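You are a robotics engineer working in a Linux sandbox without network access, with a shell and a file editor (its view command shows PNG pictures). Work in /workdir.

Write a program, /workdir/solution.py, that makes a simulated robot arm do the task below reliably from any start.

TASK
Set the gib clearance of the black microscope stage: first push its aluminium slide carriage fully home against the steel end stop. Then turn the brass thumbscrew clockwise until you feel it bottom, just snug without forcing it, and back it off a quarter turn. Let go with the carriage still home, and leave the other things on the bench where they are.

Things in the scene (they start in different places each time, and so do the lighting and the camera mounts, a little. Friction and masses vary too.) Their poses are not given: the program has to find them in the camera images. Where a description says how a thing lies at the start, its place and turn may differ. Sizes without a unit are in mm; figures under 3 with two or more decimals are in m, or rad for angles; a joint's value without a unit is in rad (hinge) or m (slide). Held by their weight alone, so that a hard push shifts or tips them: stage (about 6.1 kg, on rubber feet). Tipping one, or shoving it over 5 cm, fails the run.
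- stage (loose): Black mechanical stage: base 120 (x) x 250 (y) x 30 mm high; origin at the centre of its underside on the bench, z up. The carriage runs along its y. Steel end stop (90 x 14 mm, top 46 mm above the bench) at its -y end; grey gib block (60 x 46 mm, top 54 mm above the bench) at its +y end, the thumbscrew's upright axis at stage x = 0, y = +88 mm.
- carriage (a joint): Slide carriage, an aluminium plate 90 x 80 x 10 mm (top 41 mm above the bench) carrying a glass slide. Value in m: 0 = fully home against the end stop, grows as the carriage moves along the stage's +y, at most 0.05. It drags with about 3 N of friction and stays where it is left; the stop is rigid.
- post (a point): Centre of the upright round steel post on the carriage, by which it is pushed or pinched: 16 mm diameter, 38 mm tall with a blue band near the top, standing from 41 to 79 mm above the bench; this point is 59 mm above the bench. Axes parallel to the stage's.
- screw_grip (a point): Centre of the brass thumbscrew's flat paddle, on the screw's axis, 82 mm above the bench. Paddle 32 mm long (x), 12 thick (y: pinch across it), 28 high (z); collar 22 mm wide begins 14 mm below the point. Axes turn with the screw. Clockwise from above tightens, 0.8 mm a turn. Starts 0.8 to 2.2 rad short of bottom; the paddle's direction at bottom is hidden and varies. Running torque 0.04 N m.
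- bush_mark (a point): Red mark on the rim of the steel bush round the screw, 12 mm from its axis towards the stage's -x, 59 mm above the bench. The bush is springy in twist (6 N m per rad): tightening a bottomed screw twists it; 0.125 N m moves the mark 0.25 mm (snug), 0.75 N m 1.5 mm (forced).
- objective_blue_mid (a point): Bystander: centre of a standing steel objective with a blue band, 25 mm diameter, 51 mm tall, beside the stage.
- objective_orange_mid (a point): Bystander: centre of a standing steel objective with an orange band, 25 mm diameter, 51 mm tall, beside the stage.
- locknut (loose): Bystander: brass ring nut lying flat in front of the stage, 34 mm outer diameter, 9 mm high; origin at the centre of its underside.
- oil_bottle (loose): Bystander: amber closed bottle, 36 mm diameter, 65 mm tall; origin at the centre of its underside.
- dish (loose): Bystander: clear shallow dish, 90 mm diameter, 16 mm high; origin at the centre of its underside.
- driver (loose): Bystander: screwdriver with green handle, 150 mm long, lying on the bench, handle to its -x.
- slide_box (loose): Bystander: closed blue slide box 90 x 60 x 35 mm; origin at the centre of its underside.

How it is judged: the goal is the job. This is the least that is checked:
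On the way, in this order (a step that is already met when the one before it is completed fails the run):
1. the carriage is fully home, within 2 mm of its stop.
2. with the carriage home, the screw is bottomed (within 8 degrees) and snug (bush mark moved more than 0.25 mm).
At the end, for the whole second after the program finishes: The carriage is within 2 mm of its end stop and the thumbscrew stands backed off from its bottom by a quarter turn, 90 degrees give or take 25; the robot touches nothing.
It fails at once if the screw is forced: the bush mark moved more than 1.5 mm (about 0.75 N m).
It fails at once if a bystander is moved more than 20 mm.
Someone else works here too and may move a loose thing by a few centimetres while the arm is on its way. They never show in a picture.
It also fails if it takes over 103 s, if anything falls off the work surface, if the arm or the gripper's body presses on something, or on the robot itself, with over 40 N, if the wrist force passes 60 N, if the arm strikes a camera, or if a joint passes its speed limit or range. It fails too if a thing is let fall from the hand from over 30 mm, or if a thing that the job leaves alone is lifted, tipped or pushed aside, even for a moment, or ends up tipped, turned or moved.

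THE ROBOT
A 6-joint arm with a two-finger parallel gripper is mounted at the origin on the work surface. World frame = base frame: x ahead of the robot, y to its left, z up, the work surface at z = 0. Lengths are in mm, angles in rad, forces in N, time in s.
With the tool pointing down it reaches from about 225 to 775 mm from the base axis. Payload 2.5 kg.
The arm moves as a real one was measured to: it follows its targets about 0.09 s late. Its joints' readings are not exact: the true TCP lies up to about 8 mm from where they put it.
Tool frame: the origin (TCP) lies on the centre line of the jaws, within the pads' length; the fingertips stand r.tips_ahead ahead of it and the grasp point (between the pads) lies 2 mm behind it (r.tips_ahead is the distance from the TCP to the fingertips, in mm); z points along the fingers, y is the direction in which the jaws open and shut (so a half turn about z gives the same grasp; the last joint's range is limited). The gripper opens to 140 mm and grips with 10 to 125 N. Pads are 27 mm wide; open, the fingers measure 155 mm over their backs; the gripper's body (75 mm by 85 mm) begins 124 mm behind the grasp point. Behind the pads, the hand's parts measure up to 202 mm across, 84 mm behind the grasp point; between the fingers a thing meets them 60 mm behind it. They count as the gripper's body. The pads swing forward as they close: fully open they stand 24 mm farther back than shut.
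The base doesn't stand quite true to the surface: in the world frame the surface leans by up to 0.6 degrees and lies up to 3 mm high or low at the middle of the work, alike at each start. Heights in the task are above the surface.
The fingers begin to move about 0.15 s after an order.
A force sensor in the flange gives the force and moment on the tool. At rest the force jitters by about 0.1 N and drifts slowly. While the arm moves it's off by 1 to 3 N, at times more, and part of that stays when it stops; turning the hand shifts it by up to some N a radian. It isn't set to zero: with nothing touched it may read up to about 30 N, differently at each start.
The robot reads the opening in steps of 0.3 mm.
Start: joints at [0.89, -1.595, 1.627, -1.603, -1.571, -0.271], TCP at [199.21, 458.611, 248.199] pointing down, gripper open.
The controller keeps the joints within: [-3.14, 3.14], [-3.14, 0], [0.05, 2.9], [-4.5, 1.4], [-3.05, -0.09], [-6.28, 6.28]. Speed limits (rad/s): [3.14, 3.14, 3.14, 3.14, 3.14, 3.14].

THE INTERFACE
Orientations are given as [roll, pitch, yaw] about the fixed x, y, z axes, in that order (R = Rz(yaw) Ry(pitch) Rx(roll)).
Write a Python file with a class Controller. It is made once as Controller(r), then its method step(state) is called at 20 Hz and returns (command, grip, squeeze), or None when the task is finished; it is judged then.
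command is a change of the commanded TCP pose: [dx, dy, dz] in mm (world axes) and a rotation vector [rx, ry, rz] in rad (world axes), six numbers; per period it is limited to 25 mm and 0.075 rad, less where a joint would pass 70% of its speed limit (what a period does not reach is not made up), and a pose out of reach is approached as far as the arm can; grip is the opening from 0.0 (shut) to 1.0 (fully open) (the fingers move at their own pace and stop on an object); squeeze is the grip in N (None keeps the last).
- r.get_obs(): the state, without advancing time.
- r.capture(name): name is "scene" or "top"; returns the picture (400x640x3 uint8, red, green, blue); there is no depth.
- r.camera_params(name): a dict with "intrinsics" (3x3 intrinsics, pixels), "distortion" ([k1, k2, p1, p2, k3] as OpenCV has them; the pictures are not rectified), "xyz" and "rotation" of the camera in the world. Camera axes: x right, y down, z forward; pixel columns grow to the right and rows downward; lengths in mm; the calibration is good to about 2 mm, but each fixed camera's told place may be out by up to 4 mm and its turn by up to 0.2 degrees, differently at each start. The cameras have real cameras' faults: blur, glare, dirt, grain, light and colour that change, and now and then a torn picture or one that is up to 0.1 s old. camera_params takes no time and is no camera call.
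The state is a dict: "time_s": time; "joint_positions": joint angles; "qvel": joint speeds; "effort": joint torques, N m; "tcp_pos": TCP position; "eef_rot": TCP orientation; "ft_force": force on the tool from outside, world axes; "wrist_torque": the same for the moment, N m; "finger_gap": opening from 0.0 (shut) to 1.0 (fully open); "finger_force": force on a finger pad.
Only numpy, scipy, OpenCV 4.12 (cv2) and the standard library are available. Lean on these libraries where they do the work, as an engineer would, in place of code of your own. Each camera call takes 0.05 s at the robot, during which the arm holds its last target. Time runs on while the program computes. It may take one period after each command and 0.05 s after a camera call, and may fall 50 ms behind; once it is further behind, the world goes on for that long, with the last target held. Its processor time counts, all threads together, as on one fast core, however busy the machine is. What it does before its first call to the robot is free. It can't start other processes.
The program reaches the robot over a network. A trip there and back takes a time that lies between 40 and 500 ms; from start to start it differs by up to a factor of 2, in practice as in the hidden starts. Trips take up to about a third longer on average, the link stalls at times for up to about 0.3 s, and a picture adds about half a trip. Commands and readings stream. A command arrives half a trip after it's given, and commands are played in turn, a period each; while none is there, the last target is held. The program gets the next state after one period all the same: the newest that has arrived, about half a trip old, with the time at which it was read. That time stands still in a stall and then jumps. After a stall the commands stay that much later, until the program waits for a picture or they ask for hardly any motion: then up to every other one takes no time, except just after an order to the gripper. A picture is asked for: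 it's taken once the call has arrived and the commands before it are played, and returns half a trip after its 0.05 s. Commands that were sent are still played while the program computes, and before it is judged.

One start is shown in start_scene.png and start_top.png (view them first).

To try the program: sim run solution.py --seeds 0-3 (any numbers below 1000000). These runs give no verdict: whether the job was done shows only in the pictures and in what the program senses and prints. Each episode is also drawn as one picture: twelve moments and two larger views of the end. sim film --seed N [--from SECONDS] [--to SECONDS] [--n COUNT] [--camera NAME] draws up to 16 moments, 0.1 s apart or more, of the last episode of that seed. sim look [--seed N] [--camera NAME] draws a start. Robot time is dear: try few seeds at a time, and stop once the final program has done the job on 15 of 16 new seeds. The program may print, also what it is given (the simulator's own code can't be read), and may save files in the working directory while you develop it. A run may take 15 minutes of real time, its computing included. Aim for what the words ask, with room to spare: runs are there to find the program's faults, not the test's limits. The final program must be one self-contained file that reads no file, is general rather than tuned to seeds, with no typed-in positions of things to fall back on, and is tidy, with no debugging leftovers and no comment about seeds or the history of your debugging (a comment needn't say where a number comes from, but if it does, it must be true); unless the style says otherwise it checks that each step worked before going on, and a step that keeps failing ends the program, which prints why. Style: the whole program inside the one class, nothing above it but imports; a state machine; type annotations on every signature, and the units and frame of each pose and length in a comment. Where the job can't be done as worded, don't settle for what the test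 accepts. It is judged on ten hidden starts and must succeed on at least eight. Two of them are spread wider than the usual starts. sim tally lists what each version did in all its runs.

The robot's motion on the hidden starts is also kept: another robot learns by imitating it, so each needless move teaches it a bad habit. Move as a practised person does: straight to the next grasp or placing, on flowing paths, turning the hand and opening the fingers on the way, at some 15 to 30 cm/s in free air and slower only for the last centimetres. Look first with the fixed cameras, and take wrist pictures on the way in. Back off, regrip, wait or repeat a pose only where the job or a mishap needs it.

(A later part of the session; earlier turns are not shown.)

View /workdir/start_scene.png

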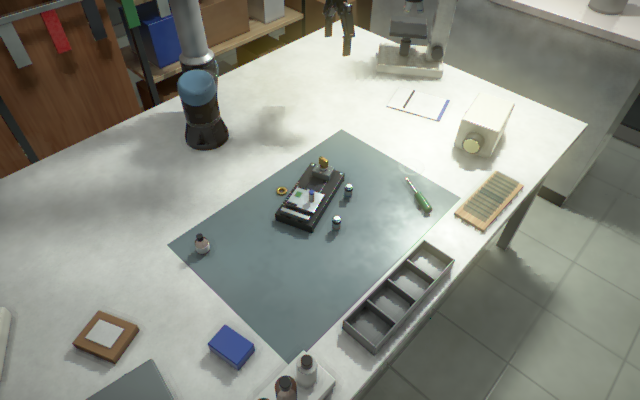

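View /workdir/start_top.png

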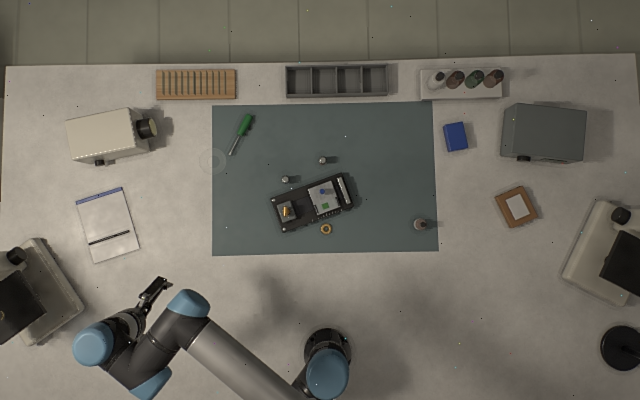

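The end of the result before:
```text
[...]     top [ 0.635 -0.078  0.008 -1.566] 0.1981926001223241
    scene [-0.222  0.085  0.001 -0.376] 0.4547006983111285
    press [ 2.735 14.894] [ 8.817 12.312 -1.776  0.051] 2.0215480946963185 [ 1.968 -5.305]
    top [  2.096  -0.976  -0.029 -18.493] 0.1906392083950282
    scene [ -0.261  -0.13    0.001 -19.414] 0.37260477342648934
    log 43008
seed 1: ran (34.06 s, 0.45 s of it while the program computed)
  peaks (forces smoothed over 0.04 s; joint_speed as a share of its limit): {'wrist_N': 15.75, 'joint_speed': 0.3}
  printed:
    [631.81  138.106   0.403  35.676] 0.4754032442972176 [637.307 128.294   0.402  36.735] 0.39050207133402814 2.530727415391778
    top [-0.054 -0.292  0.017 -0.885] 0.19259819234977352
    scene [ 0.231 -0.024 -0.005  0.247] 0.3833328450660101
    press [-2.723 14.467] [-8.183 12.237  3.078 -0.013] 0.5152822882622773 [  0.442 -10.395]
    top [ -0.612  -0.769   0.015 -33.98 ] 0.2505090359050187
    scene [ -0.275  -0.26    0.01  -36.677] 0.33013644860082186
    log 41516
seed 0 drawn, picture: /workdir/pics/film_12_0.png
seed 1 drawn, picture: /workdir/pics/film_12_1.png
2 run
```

```bash
cd /workdir; python3 plot.py 43008 41516
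```

View /workdir/z.png

View /workdir/pics/film_12_0.png

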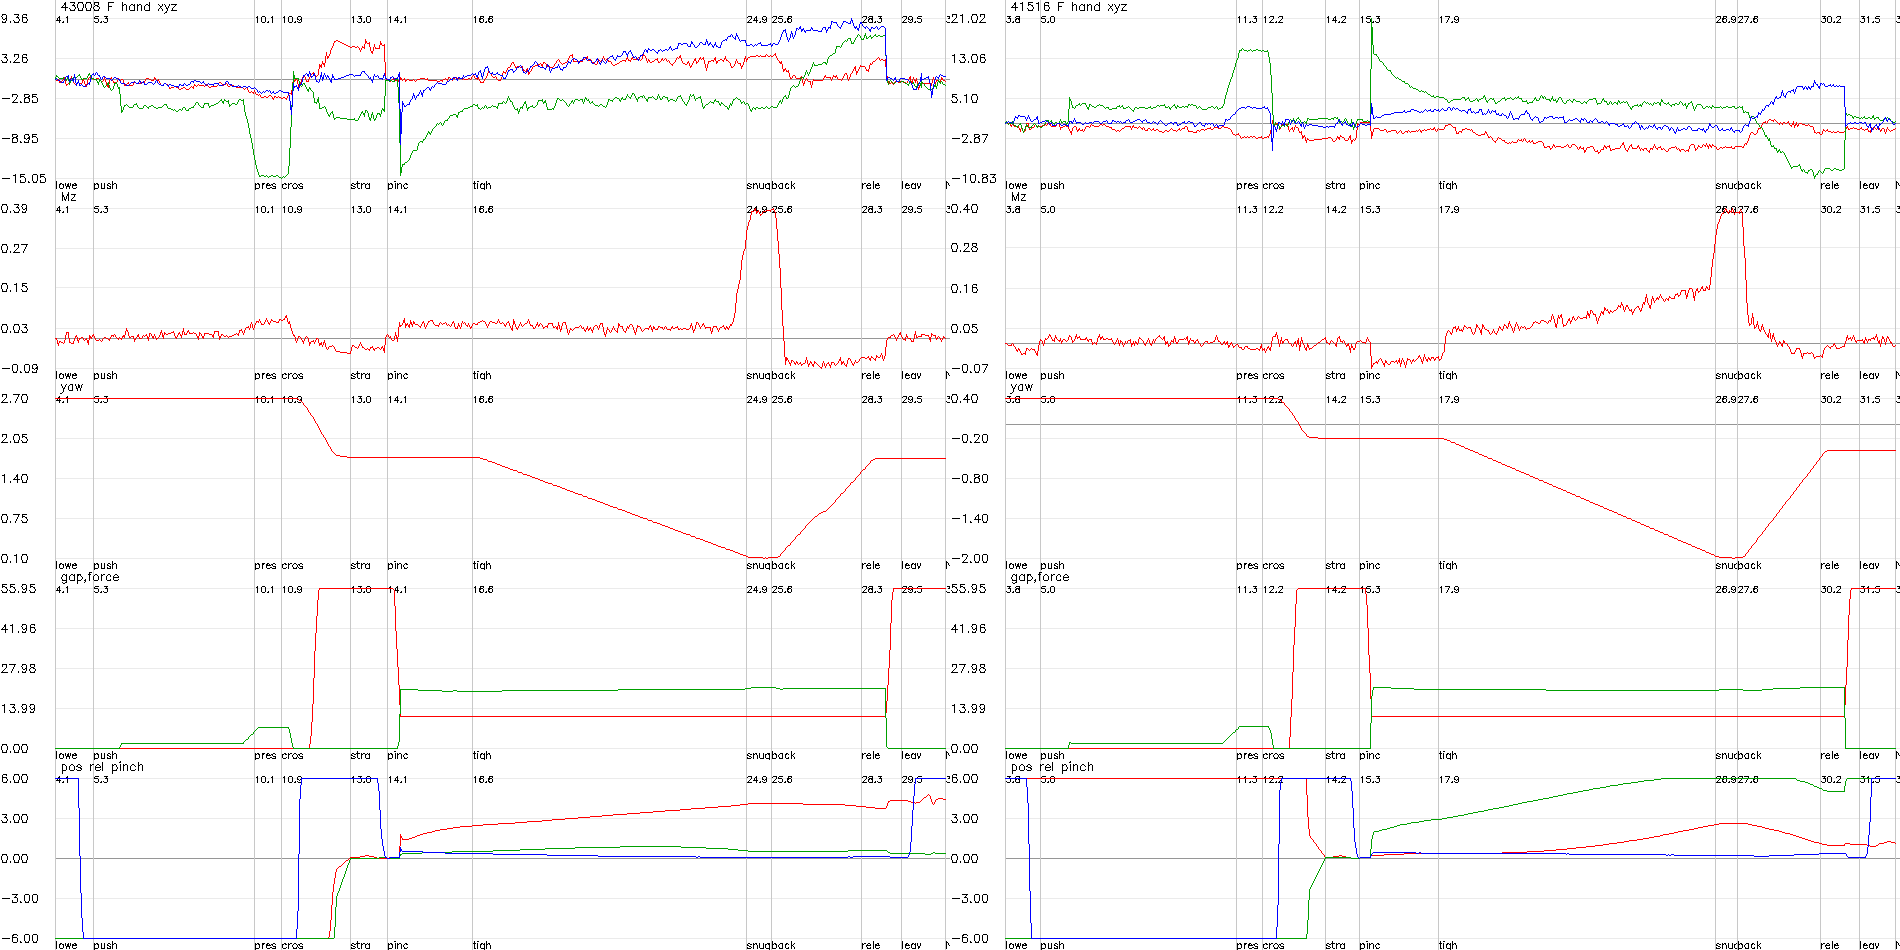

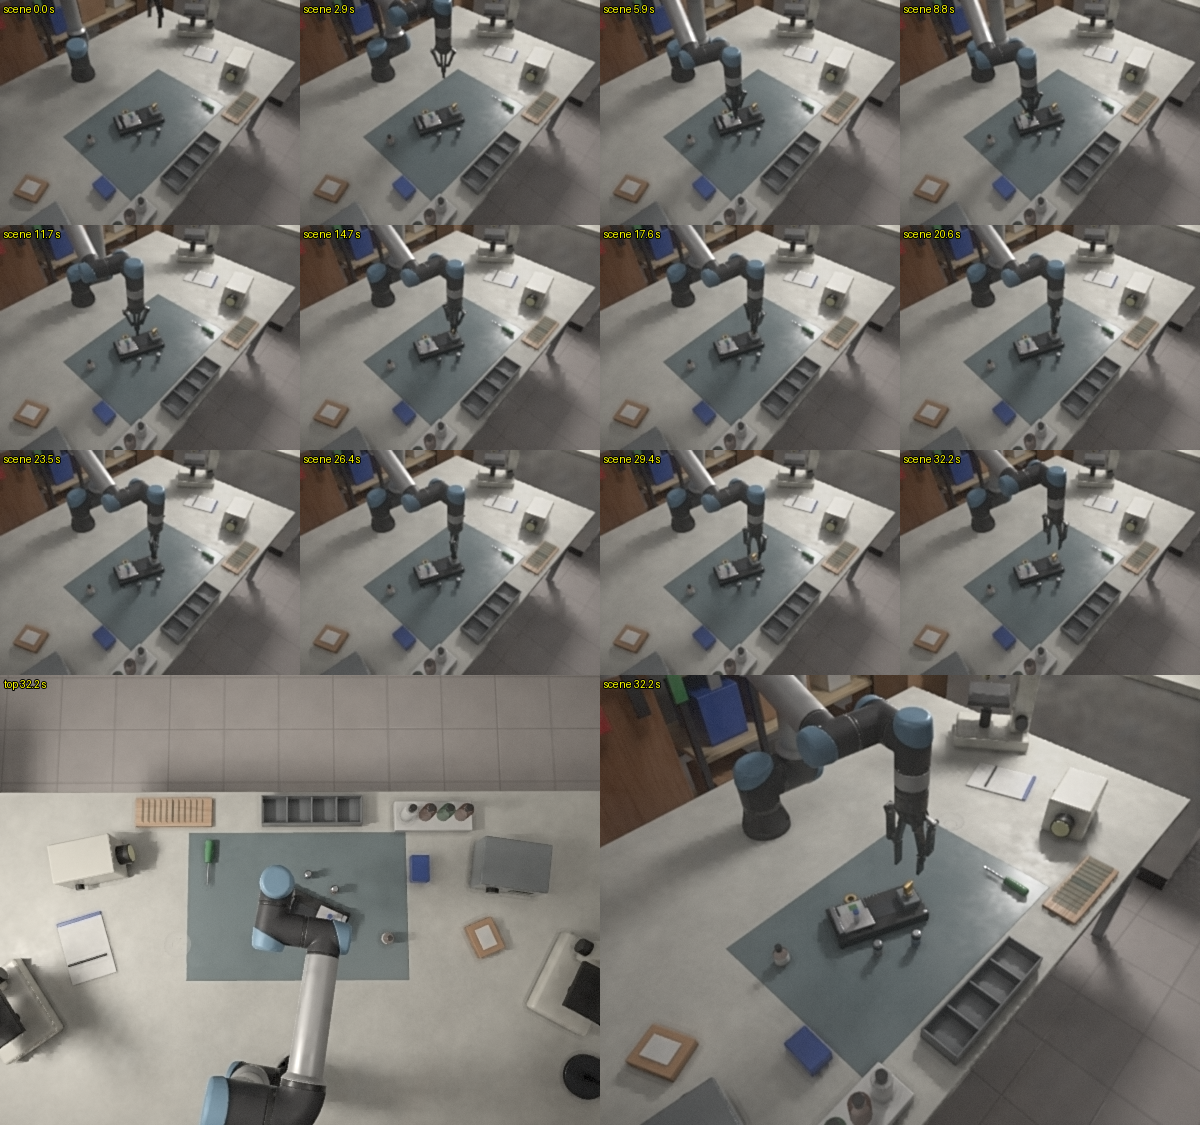

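```bash
cd /workdir; cat > an.py <<'E'
import pickle,sys,numpy as np
np.set_printoptions(suppress=True,precision=2,linewidth=200)
for k in sys.argv[1:]:
    d=pickle.load(open('logs/%s.pkl'%k,'rb'));L=d['log'];S=d['stage'];R=np.array([[np.cos(S[2]),-np.sin(S[2])],[np.sin(S[2]),np.cos(S[2])]])
    l=[x for x in L if x[0] in('tighten','back_off','snug')]
    A=[];b=[]
    for x in l:
        y=x[1]['eef_rot'][2];n=np.array([-np.sin(y),np.cos(y)]);A.append([*n,-n@(x[1]['ft_force'][:2]-x[3][:2])]);b.append(n@x[1]['tcp_pos'][:2])
    s=np.linalg.lstsq(np.array(A),np.array(b),rcond=None)[0]
    print(k,'axis in stage frame',(s[:2]-S[:2])@R,'compl',s[2])
    for x in L:
        if x[0] in('push','press','snug') or (x[0]=='tighten' and x[1]['wrist_torque'][2]-x[3][3]>.1 and k=='43008'):
            o=x[1]
            if k=='43008':print(x[0],round(o['time_s'],2),(x[2][:2]-S[:2])@R,(o['tcp_pos'][:2]-S[:2])@R,(o['ft_force'][:2]-x[3][:2])@R,round(o['finger_force'],2),(o['wrist_torque']-[0,0,x[3][3]])*100,round(x[2][3],3),round(o['eef_rot'][2],3))
E
python3 an.py 43008 41516
```

```text
43008 axis in stage frame [ 2.74 89.28] compl 0.11649778693882748
push 5.26 [18.03 -4.09] [17.99 -2.1 ] [ 0.04 -0.17] 0.0 [12.46  8.65  1.04] 2.702 2.702
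push 5.31 [18.03 -6.09] [18.01 -2.09] [ 0.01 -0.04] 0.0 [10.83  7.85  0.15] 2.702 2.702
push 5.36 [18.03 -8.09] [18.02 -2.09] [-0.14  0.06] 0.0 [12.42  7.31 -0.53] 2.702 2.702
push 5.41 [ 18.03 -10.09] [18.03 -2.3 ] [-0.14  0.83] 0.0 [20.68  3.05 -0.68] 2.702 2.702
push 5.46 [ 18.03 -12.09] [18.03 -3.48] [0.04 0.01] 0.0 [17.69  5.94 -0.37] 2.702 2.702
push 5.51 [ 18.03 -14.09] [18.02 -5.23] [0.34 0.39] 0.0 [14.73  4.69 -0.85] 2.702 2.702
push 5.56 [ 18.03 -16.09] [18.02 -7.17] [0.21 0.87] 0.0 [14.46  6.2   0.02] 2.702 2.702
push 5.61 [ 18.03 -18.09] [18.03 -9.16] [-0.22  1.17] 0.0 [16.29  7.4   0.31] 2.702 2.702
push 5.66 [ 18.03 -20.09] [ 18.03 -11.17] [0.57 0.91] 0.0 [13.79  6.32 -0.11] 2.702 2.702
push 5.71 [ 18.03 -22.09] [ 18.04 -13.17] [1.21 0.43] 0.0 [13.19  4.74 -0.23] 2.702 2.702
push 5.76 [ 18.03 -23.96] [ 18.03 -15.17] [0.28 1.09] 0.0 [17.82  5.2  -0.55] 2.702 2.702
push 5.81 [ 18.03 -25.46] [ 18.03 -17.18] [-0.23  1.77] 0.0 [19.43  4.34  0.76] 2.702 2.702
push 5.86 [ 18.03 -26.65] [ 18.04 -19.18] [0.5  1.45] 0.0 [16.12  3.66  0.6 ] 2.702 2.702
push 5.91 [ 18.03 -27.61] [ 18.04 -21.16] [0.5  0.64] 0.0 [13.24  5.45  1.07] 2.702 2.702
push 5.96 [ 18.03 -28.38] [ 18.04 -23.05] [0.56 0.5 ] 0.0 [12.29  5.57  0.18] 2.702 2.702
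push 6.01 [ 18.03 -28.99] [ 18.04 -24.69] [-0.05  1.39] 0.0 [16.67  5.4  -0.45] 2.702 2.702
push 6.06 [ 18.03 -29.48] [ 18.04 -26.03] [0.11 1.22] 0.0 [16.19  6.92  0.17] 2.702 2.702
push 6.11 [ 18.03 -29.87] [ 18.04 -27.01] [0.05 4.99] 1.66 [120.16 -50.18  -0.38] 2.702 2.702
push 6.16 [ 18.03 -30.19] [ 18.03 -27.63] [0.2  4.54] 1.56 [108.08 -47.15   0.81] 2.702 2.702
push 6.21 [ 18.03 -30.44] [ 18.02 -28.28] [0.89 3.95] 1.54 [103.56 -50.89   0.3 ] 2.702 2.702
push 6.26 [ 18.03 -30.69] [ 18.03 -28.83] [0.78 3.9 ] 1.53 [102.2  -52.15   2.81] 2.702 2.702
push 6.31 [ 18.03 -30.94] [ 18.02 -29.27] [0.5  4.08] 1.53 [102.47 -50.11   1.28] 2.702 2.702
push 6.36 [ 18.03 -31.19] [ 18.03 -29.62] [0.91 4.29] 1.52 [101.42 -51.49   0.14] 2.702 2.702
push 6.41 [ 18.03 -31.44] [ 18.02 -29.91] [0.98 4.3 ] 1.52 [100.21 -52.74   0.66] 2.702 2.702
push 6.46 [ 18.03 -31.69] [ 18.02 -30.17] [0.79 4.12] 1.52 [102.18 -51.73   0.6 ] 2.702 2.702
push 6.51 [ 18.03 -31.94] [ 18.02 -30.42] [0.49 3.82] 1.52 [101.09 -51.39  -0.84] 2.702 2.702
push 6.56 [ 18.03 -32.19] [ 18.03 -30.67] [0.69 3.72] 1.52 [101.6  -53.48   0.27] 2.702 2.702
push 6.61 [ 18.03 -32.44] [ 18.02 -30.92] [0.65 4.34] 1.52 [101.45 -51.27   1.24] 2.702 2.702
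push 6.66 [ 18.03 -32.69] [ 18.02 -31.17] [0.56 4.51] 1.52 [102.4  -52.74  -0.08] 2.702 2.702
push 6.71 [ 18.03 -32.94] [ 18.02 -31.42] [0.41 4.51] 1.52 [103.74 -51.34  -0.19] 2.702 2.702
push 6.76 [ 18.03 -33.19] [ 18.03 -31.67] [0.26 4.34] 1.52 [102.35 -51.59   0.72] 2.702 2.702
push 6.81 [ 18.03 -33.44] [ 18.02 -31.92] [0.41 4.05] 1.52 [103.87 -50.33   0.51] 2.702 2.702
push 6.86 [ 18.03 -33.69] [ 18.02 -32.17] [-0.08  4.21] 1.52 [104.14 -52.15   1.24] 2.702 2.702
push 6.91 [ 18.03 -33.94] [ 18.03 -32.42] [-0.17  4.47] 1.52 [101.87 -51.18  -0.69] 2.702 2.702
push 6.96 [ 18.03 -34.19] [ 18.02 -32.68] [0.   4.18] 1.52 [102.26 -52.12   1.29] 2.702 2.702
push 7.01 [ 18.03 -34.44] [ 18.03 -32.92] [0.25 3.96] 1.52 [102.43 -51.54   1.01] 2.702 2.702
push 7.06 [ 18.03 -34.69] [ 18.02 -33.17] [0.16 4.11] 1.52 [102.62 -50.6   -0.02] 2.702 2.702
push 7.11 [ 18.03 -34.94] [ 18.03 -33.42] [-0.28  4.26] 1.52 [102.91 -51.78   1.16] 2.702 2.702
push 7.16 [ 18.03 -35.19] [ 18.02 -33.67] [0.14 4.41] 1.52 [102.13 -51.66  -0.41] 2.702 2.702
push 7.21 [ 18.03 -35.44] [ 18.03 -33.92] [0.07 4.33] 1.52 [101.  -54.2   0.2] 2.702 2.702
push 7.26 [ 18.03 -35.69] [ 18.02 -34.17] [0.33 4.37] 1.52 [102.15 -54.78   0.63] 2.702 2.702
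push 7.31 [ 18.03 -35.94] [ 18.03 -34.42] [0.91 4.28] 1.52 [101.93 -53.97   2.17] 2.702 2.702
push 7.36 [ 18.03 -36.19] [ 18.02 -34.67] [0.84 4.03] 1.52 [100.77 -55.08   0.08] 2.702 2.702
push 7.41 [ 18.03 -36.44] [ 18.03 -34.92] [0.65 3.85] 1.52 [101.89 -54.94   1.84] 2.702 2.702
push 7.46 [ 18.03 -36.69] [ 18.03 -35.17] [0.84 3.89] 1.52 [ 99.44 -55.51   1.21] 2.702 2.702
push 7.51 [ 18.03 -36.94] [ 18.02 -35.42] [0.89 4.42] 1.52 [ 99.61 -57.14   1.4 ] 2.702 2.702
push 7.56 [ 18.03 -37.19] [ 18.02 -35.67] [1.34 4.39] 1.52 [100.61 -57.07   1.3 ] 2.702 2.702
push 7.61 [ 18.03 -37.44] [ 18.03 -35.92] [1.21 4.53] 1.52 [101.04 -56.83   1.79] 2.702 2.702
push 7.66 [ 18.03 -37.69] [ 18.03 -36.17] [1.26 4.78] 1.52 [101.34 -59.7    2.08] 2.702 2.702
push 7.71 [ 18.03 -37.94] [ 18.03 -36.42] [1.09 4.65] 1.52 [101.33 -59.33   1.05] 2.702 2.702
push 7.76 [ 18.03 -38.19] [ 18.03 -36.67] [1.27 4.98] 1.52 [101.08 -61.29   0.03] 2.702 2.702
push 7.81 [ 18.03 -38.44] [ 18.02 -36.92] [1.45 4.75] 1.52 [101.17 -59.37   1.4 ] 2.702 2.702
push 7.86 [ 18.03 -38.69] [ 18.02 -37.17] [1.49 4.58] 1.52 [100.67 -58.93   1.75] 2.702 2.702
push 7.91 [ 18.03 -38.94] [ 18.02 -37.42] [1.39 4.73] 1.52 [100.71 -58.51   0.24] 2.702 2.702
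push 7.96 [ 18.03 -39.19] [ 18.02 -37.68] [1.17 4.35] 1.52 [ 99.15 -59.1    2.79] 2.702 2.702
push 8.01 [ 18.03 -39.44] [ 18.03 -37.92] [1.2  4.33] 1.52 [100.16 -59.69   1.12] 2.702 2.702
push 8.06 [ 18.03 -39.69] [ 18.02 -38.17] [1.5  4.69] 1.52 [ 99.44 -59.3    1.18] 2.702 2.702
push 8.11 [ 18.03 -39.94] [ 18.02 -38.43] [1.56 4.76] 1.52 [100.23 -61.62   2.25] 2.702 2.702
push 8.16 [ 18.03 -40.19] [ 18.02 -38.67] [1.34 4.52] 1.52 [ 98.69 -58.88   1.36] 2.702 2.702
push 8.21 [ 18.03 -40.44] [ 18.03 -38.92] [1.05 4.37] 1.52 [ 97.84 -59.71   1.29] 2.702 2.702
push 8.26 [ 18.03 -40.69] [ 18.03 -39.18] [1.44 4.32] 1.52 [ 98.68 -59.14   1.62] 2.702 2.702
push 8.31 [ 18.03 -40.94] [ 18.03 -39.42] [0.78 3.92] 1.52 [ 98.44 -56.47   1.28] 2.702 2.702
push 8.36 [ 18.03 -41.19] [ 18.02 -39.67] [1.15 3.57] 1.52 [ 96.88 -58.72   1.07] 2.702 2.702
push 8.41 [ 18.03 -41.44] [ 18.02 -39.92] [0.72 3.7 ] 1.52 [ 98.39 -56.59  -0.29] 2.702 2.702
push 8.46 [ 18.03 -41.69] [ 18.03 -40.17] [0.96 4.05] 1.52 [ 96.9  -58.79   1.68] 2.702 2.702
push 8.51 [ 18.03 -41.94] [ 18.02 -40.43] [0.97 4.37] 1.52 [ 97.3  -59.47   1.18] 2.702 2.702
push 8.56 [ 18.03 -42.19] [ 18.03 -40.67] [1.01 4.33] 1.52 [ 98.36 -58.36   0.06] 2.702 2.702
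push 8.61 [ 18.03 -42.44] [ 18.02 -40.92] [1.02 3.73] 1.52 [ 97.29 -59.04   1.37] 2.702 2.702
push 8.66 [ 18.03 -42.69] [ 18.03 -41.18] [0.85 3.64] 1.52 [ 97.24 -59.47   1.43] 2.702 2.702
push 8.71 [ 18.03 -42.94] [ 18.02 -41.42] [1.08 3.73] 1.52 [ 97.6  -58.91   1.37] 2.702 2.702
push 8.76 [ 18.03 -43.19] [ 18.03 -41.67] [1.19 4.33] 1.52 [ 97.02 -61.22   1.25] 2.702 2.702
push 8.81 [ 18.03 -43.44] [ 18.03 -41.92] [1.08 3.94] 1.52 [ 97.28 -60.23   1.1 ] 2.702 2.702
push 8.86 [ 18.03 -43.69] [ 18.02 -42.17] [1.04 4.01] 1.52 [ 96.96 -61.33   0.23] 2.702 2.702
push 8.91 [ 18.03 -43.94] [ 18.02 -42.43] [1.03 3.85] 1.52 [ 95.31 -62.11   2.14] 2.702 2.702
push 8.96 [ 18.03 -44.19] [ 18.03 -42.67] [1.07 3.72] 1.52 [ 95.88 -60.5    2.13] 2.702 2.702
push 9.01 [ 18.03 -44.44] [ 18.02 -42.92] [0.75 3.56] 1.52 [ 95.13 -59.75   1.9 ] 2.702 2.702
push 9.06 [ 18.03 -44.69] [ 18.02 -43.17] [0.48 3.38] 1.52 [ 96.08 -59.32  -0.26] 2.702 2.702
push 9.11 [ 18.03 -44.94] [ 18.02 -43.42] [0.65 3.1 ] 1.52 [ 95.93 -58.75   1.04] 2.702 2.702
push 9.16 [ 18.03 -45.19] [ 18.03 -43.67] [0.88 3.75] 1.52 [ 96.07 -60.9    0.83] 2.702 2.702
push 9.21 [ 18.03 -45.44] [ 18.03 -43.92] [0.76 3.14] 1.52 [ 96.23 -60.68   0.61] 2.702 2.702
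push 9.26 [ 18.03 -45.69] [ 18.03 -44.17] [0.66 3.36] 1.52 [ 95.83 -60.55   0.89] 2.702 2.702
push 9.31 [ 18.03 -45.94] [ 18.03 -44.42] [1.06 3.28] 1.52 [ 93.84 -60.48   0.31] 2.702 2.702
push 9.36 [ 18.03 -46.19] [ 18.02 -44.67] [1.04 4.21] 1.52 [ 94.39 -62.     0.65] 2.702 2.702
push 9.41 [ 18.03 -46.44] [ 18.02 -44.92] [0.78 3.82] 1.52 [ 96.23 -62.48   0.47] 2.702 2.702
push 9.45 [ 18.03 -46.69] [ 18.02 -45.13] [0.91 3.72] 1.52 [ 94.61 -61.47   0.69] 2.702 2.702
push 9.45 [ 18.03 -46.94] [ 18.02 -45.13] [0.91 3.72] 1.52 [ 94.61 -61.47   0.69] 2.702 2.702
push 9.56 [ 18.03 -47.19] [ 18.02 -45.67] [1.25 3.91] 1.52 [ 94.7  -62.19   1.54] 2.702 2.702
push 9.61 [ 18.03 -47.44] [ 18.02 -45.89] [1.3  3.41] 1.51 [ 93.14 -63.37   0.86] 2.702 2.702
push 9.66 [ 18.03 -47.69] [ 18.02 -46.09] [1.3  3.07] 1.52 [ 92.83 -63.58   2.26] 2.702 2.702
push 9.71 [ 18.03 -47.94] [ 18.03 -46.31] [1.21 3.28] 1.52 [ 93.7 -61.2   2.7] 2.702 2.702
push 9.76 [ 18.03 -48.19] [ 18.02 -46.55] [1.39 3.03] 1.52 [ 92.72 -64.36   1.18] 2.702 2.702
push 9.81 [ 18.03 -48.44] [ 18.03 -46.69] [1.51 4.53] 2.32 [137.9  -90.21   2.12] 2.702 2.702
push 9.86 [ 18.03 -48.69] [ 18.02 -46.79] [1.23 5.89] 2.91 [ 172.   -109.52    3.25] 2.702 2.702
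push 9.91 [ 18.03 -48.94] [ 18.01 -46.89] [1.68 6.95] 3.49 [ 206.11 -129.97    3.64] 2.702 2.702
push 9.96 [ 18.03 -49.19] [ 18.01 -46.99] [2.05 8.01] 4.07 [ 239.06 -150.14    2.51] 2.702 2.702
push 10.01 [ 18.03 -49.44] [ 18.   -47.08] [1.88 9.13] 4.66 [ 272.56 -168.59    4.81] 2.702 2.702
push 10.06 [ 18.03 -49.44] [ 18.   -47.17] [ 2.16 11.07] 5.24 [ 306.07 -189.44    2.57] 2.702 2.703
press 10.11 [ 18.03 -49.44] [ 17.99 -47.27] [ 1.7  11.92] 5.83 [ 340.47 -210.07    3.46] 2.702 2.703
press 10.16 [ 18.03 -49.44] [ 17.99 -47.37] [ 2.31 13.46] 6.42 [ 372.99 -231.06    5.13] 2.702 2.703
press 10.21 [ 18.03 -49.44] [ 17.98 -47.45] [ 2.38 14.38] 7.0 [ 405.33 -249.94    4.81] 2.702 2.703
press 10.26 [ 18.03 -49.44] [ 17.98 -47.5 ] [ 2.34 14.77] 7.25 [ 419.76 -260.66    5.61] 2.702 2.703
press 10.31 [ 18.03 -49.44] [ 17.98 -47.5 ] [ 2.74 14.67] 7.29 [ 421.39 -262.4     4.19] 2.702 2.703
press 10.36 [ 18.03 -49.44] [ 17.98 -47.5 ] [ 2.81 14.73] 7.29 [ 421.83 -265.21    3.98] 2.702 2.703
press 10.41 [ 18.03 -49.44] [ 17.98 -47.5 ] [ 2.53 14.77] 7.28 [ 421.84 -263.18    4.36] 2.702 2.703
press 10.46 [ 18.03 -49.44] [ 17.98 -47.5 ] [ 2.7  14.73] 7.28 [ 420.49 -263.4     5.83] 2.702 2.703
press 10.51 [ 18.03 -49.44] [ 17.98 -47.51] [ 2.65 15.01] 7.28 [ 420.94 -263.99    4.32] 2.702 2.703
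press 10.56 [ 18.03 -49.44] [ 17.98 -47.51] [ 2.39 14.86] 7.28 [ 421.93 -264.01    4.  ] 2.702 2.703
press 10.61 [ 18.03 -49.44] [ 17.98 -47.5 ] [ 2.6 14.7] 7.28 [ 421.5  -262.53    5.57] 2.702 2.703
press 10.66 [ 18.03 -49.44] [ 17.98 -47.5 ] [ 3.02 14.84] 7.28 [ 420.23 -261.87    4.95] 2.702 2.703
press 10.71 [ 18.03 -49.44] [ 17.98 -47.5 ] [ 2.61 14.82] 7.28 [ 421.86 -263.83    4.88] 2.702 2.703
press 10.76 [ 18.03 -49.44] [ 17.98 -47.5 ] [ 2.68 14.63] 7.28 [ 421.02 -263.11    4.75] 2.702 2.703
press 10.81 [ 18.03 -49.44] [ 17.98 -47.5 ] [ 2.67 14.86] 7.28 [ 421.34 -264.12    4.61] 2.702 2.703
press 10.86 [ 18.03 -49.44] [ 17.98 -47.5 ] [ 2.8  14.93] 7.28 [ 421.79 -262.84    5.52] 2.702 2.703
tighten 24.59 [ 3.95 90.21] [ 3.28 90.24] [ 4.06 -0.47] 20.57 [ 60.47 211.39  12.66] 0.142 0.187
tighten 24.64 [ 3.96 90.21] [ 3.3  90.23] [ 3.67 -1.1 ] 20.57 [ 59.49 213.67  15.38] 0.132 0.177
tighten 24.69 [ 3.98 90.2 ] [ 3.32 90.22] [ 3.77 -1.31] 20.53 [ 48.4  201.94  17.99] 0.122 0.167
tighten 24.74 [ 3.99 90.2 ] [ 3.34 90.22] [ 3.51 -2.13] 20.58 [ 54.68 210.41  22.52] 0.112 0.157
tighten 24.79 [ 4.   90.19] [ 3.36 90.21] [ 3.74 -1.62] 20.61 [ 54.33 205.69  25.34] 0.102 0.147
tighten 24.84 [ 4.02 90.18] [ 3.38 90.21] [ 5.04 -1.31] 20.65 [ 50.7  201.87  27.11] 0.102 0.137
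snug 24.89 [ 4.02 90.18] [ 3.4 90.2] [ 4.28 -1.64] 20.71 [ 47.42 202.85  31.49] 0.102 0.127
snug 24.94 [ 4.02 90.18] [ 3.42 90.2 ] [ 4.94 -1.51] 20.82 [ 46.81 196.36  34.05] 0.102 0.117
snug 24.99 [ 4.02 90.18] [ 3.44 90.19] [ 5.38 -2.26] 20.96 [ 44.24 193.85  35.53] 0.102 0.108
snug 25.04 [ 4.02 90.18] [ 3.45 90.19] [ 5.56 -2.32] 21.02 [ 43.04 196.7   37.8 ] 0.102 0.104
snug 25.09 [ 4.02 90.18] [ 3.46 90.18] [ 5.26 -1.85] 21.04 [ 44.12 197.31  37.55] 0.102 0.103
snug 25.14 [ 4.02 90.18] [ 3.46 90.18] [ 5.45 -2.16] 21.04 [ 45.08 197.    38.71] 0.102 0.103
snug 25.19 [ 4.02 90.18] [ 3.46 90.18] [ 5.32 -1.76] 21.05 [ 45.14 198.18  37.06] 0.102 0.102
snug 25.24 [ 4.02 90.18] [ 3.46 90.18] [ 5.3  -2.03] 21.05 [ 44.21 196.67  38.05] 0.102 0.102
snug 25.29 [ 4.02 90.18] [ 3.46 90.18] [ 5.42 -1.91] 21.05 [ 46.87 196.81  36.6 ] 0.102 0.102
snug 25.34 [ 4.02 90.18] [ 3.46 90.18] [ 5.2 -1.8] 21.05 [ 43.77 197.53  36.74] 0.102 0.102
snug 25.39 [ 4.02 90.18] [ 3.45 90.19] [ 5.35 -2.01] 21.05 [ 44.39 197.84  37.81] 0.102 0.102
snug 25.44 [ 4.02 90.18] [ 3.46 90.18] [ 5.24 -1.94] 21.05 [ 45.09 197.16  37.72] 0.102 0.102
snug 25.49 [ 4.02 90.18] [ 3.45 90.19] [ 5.41 -1.61] 21.05 [ 44.31 197.14  37.94] 0.102 0.102
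snug 25.54 [ 4.02 90.18] [ 3.46 90.18] [ 5.29 -1.93] 21.05 [ 44.37 196.43  38.05] 0.102 0.102
snug 25.59 [ 4.02 90.18] [ 3.46 90.18] [ 5.4 -1.8] 21.05 [ 44.27 198.16  37.65] 0.102 0.102
41516 axis in stage frame [ 3.16 90.41] compl 0.12206682884860505
```

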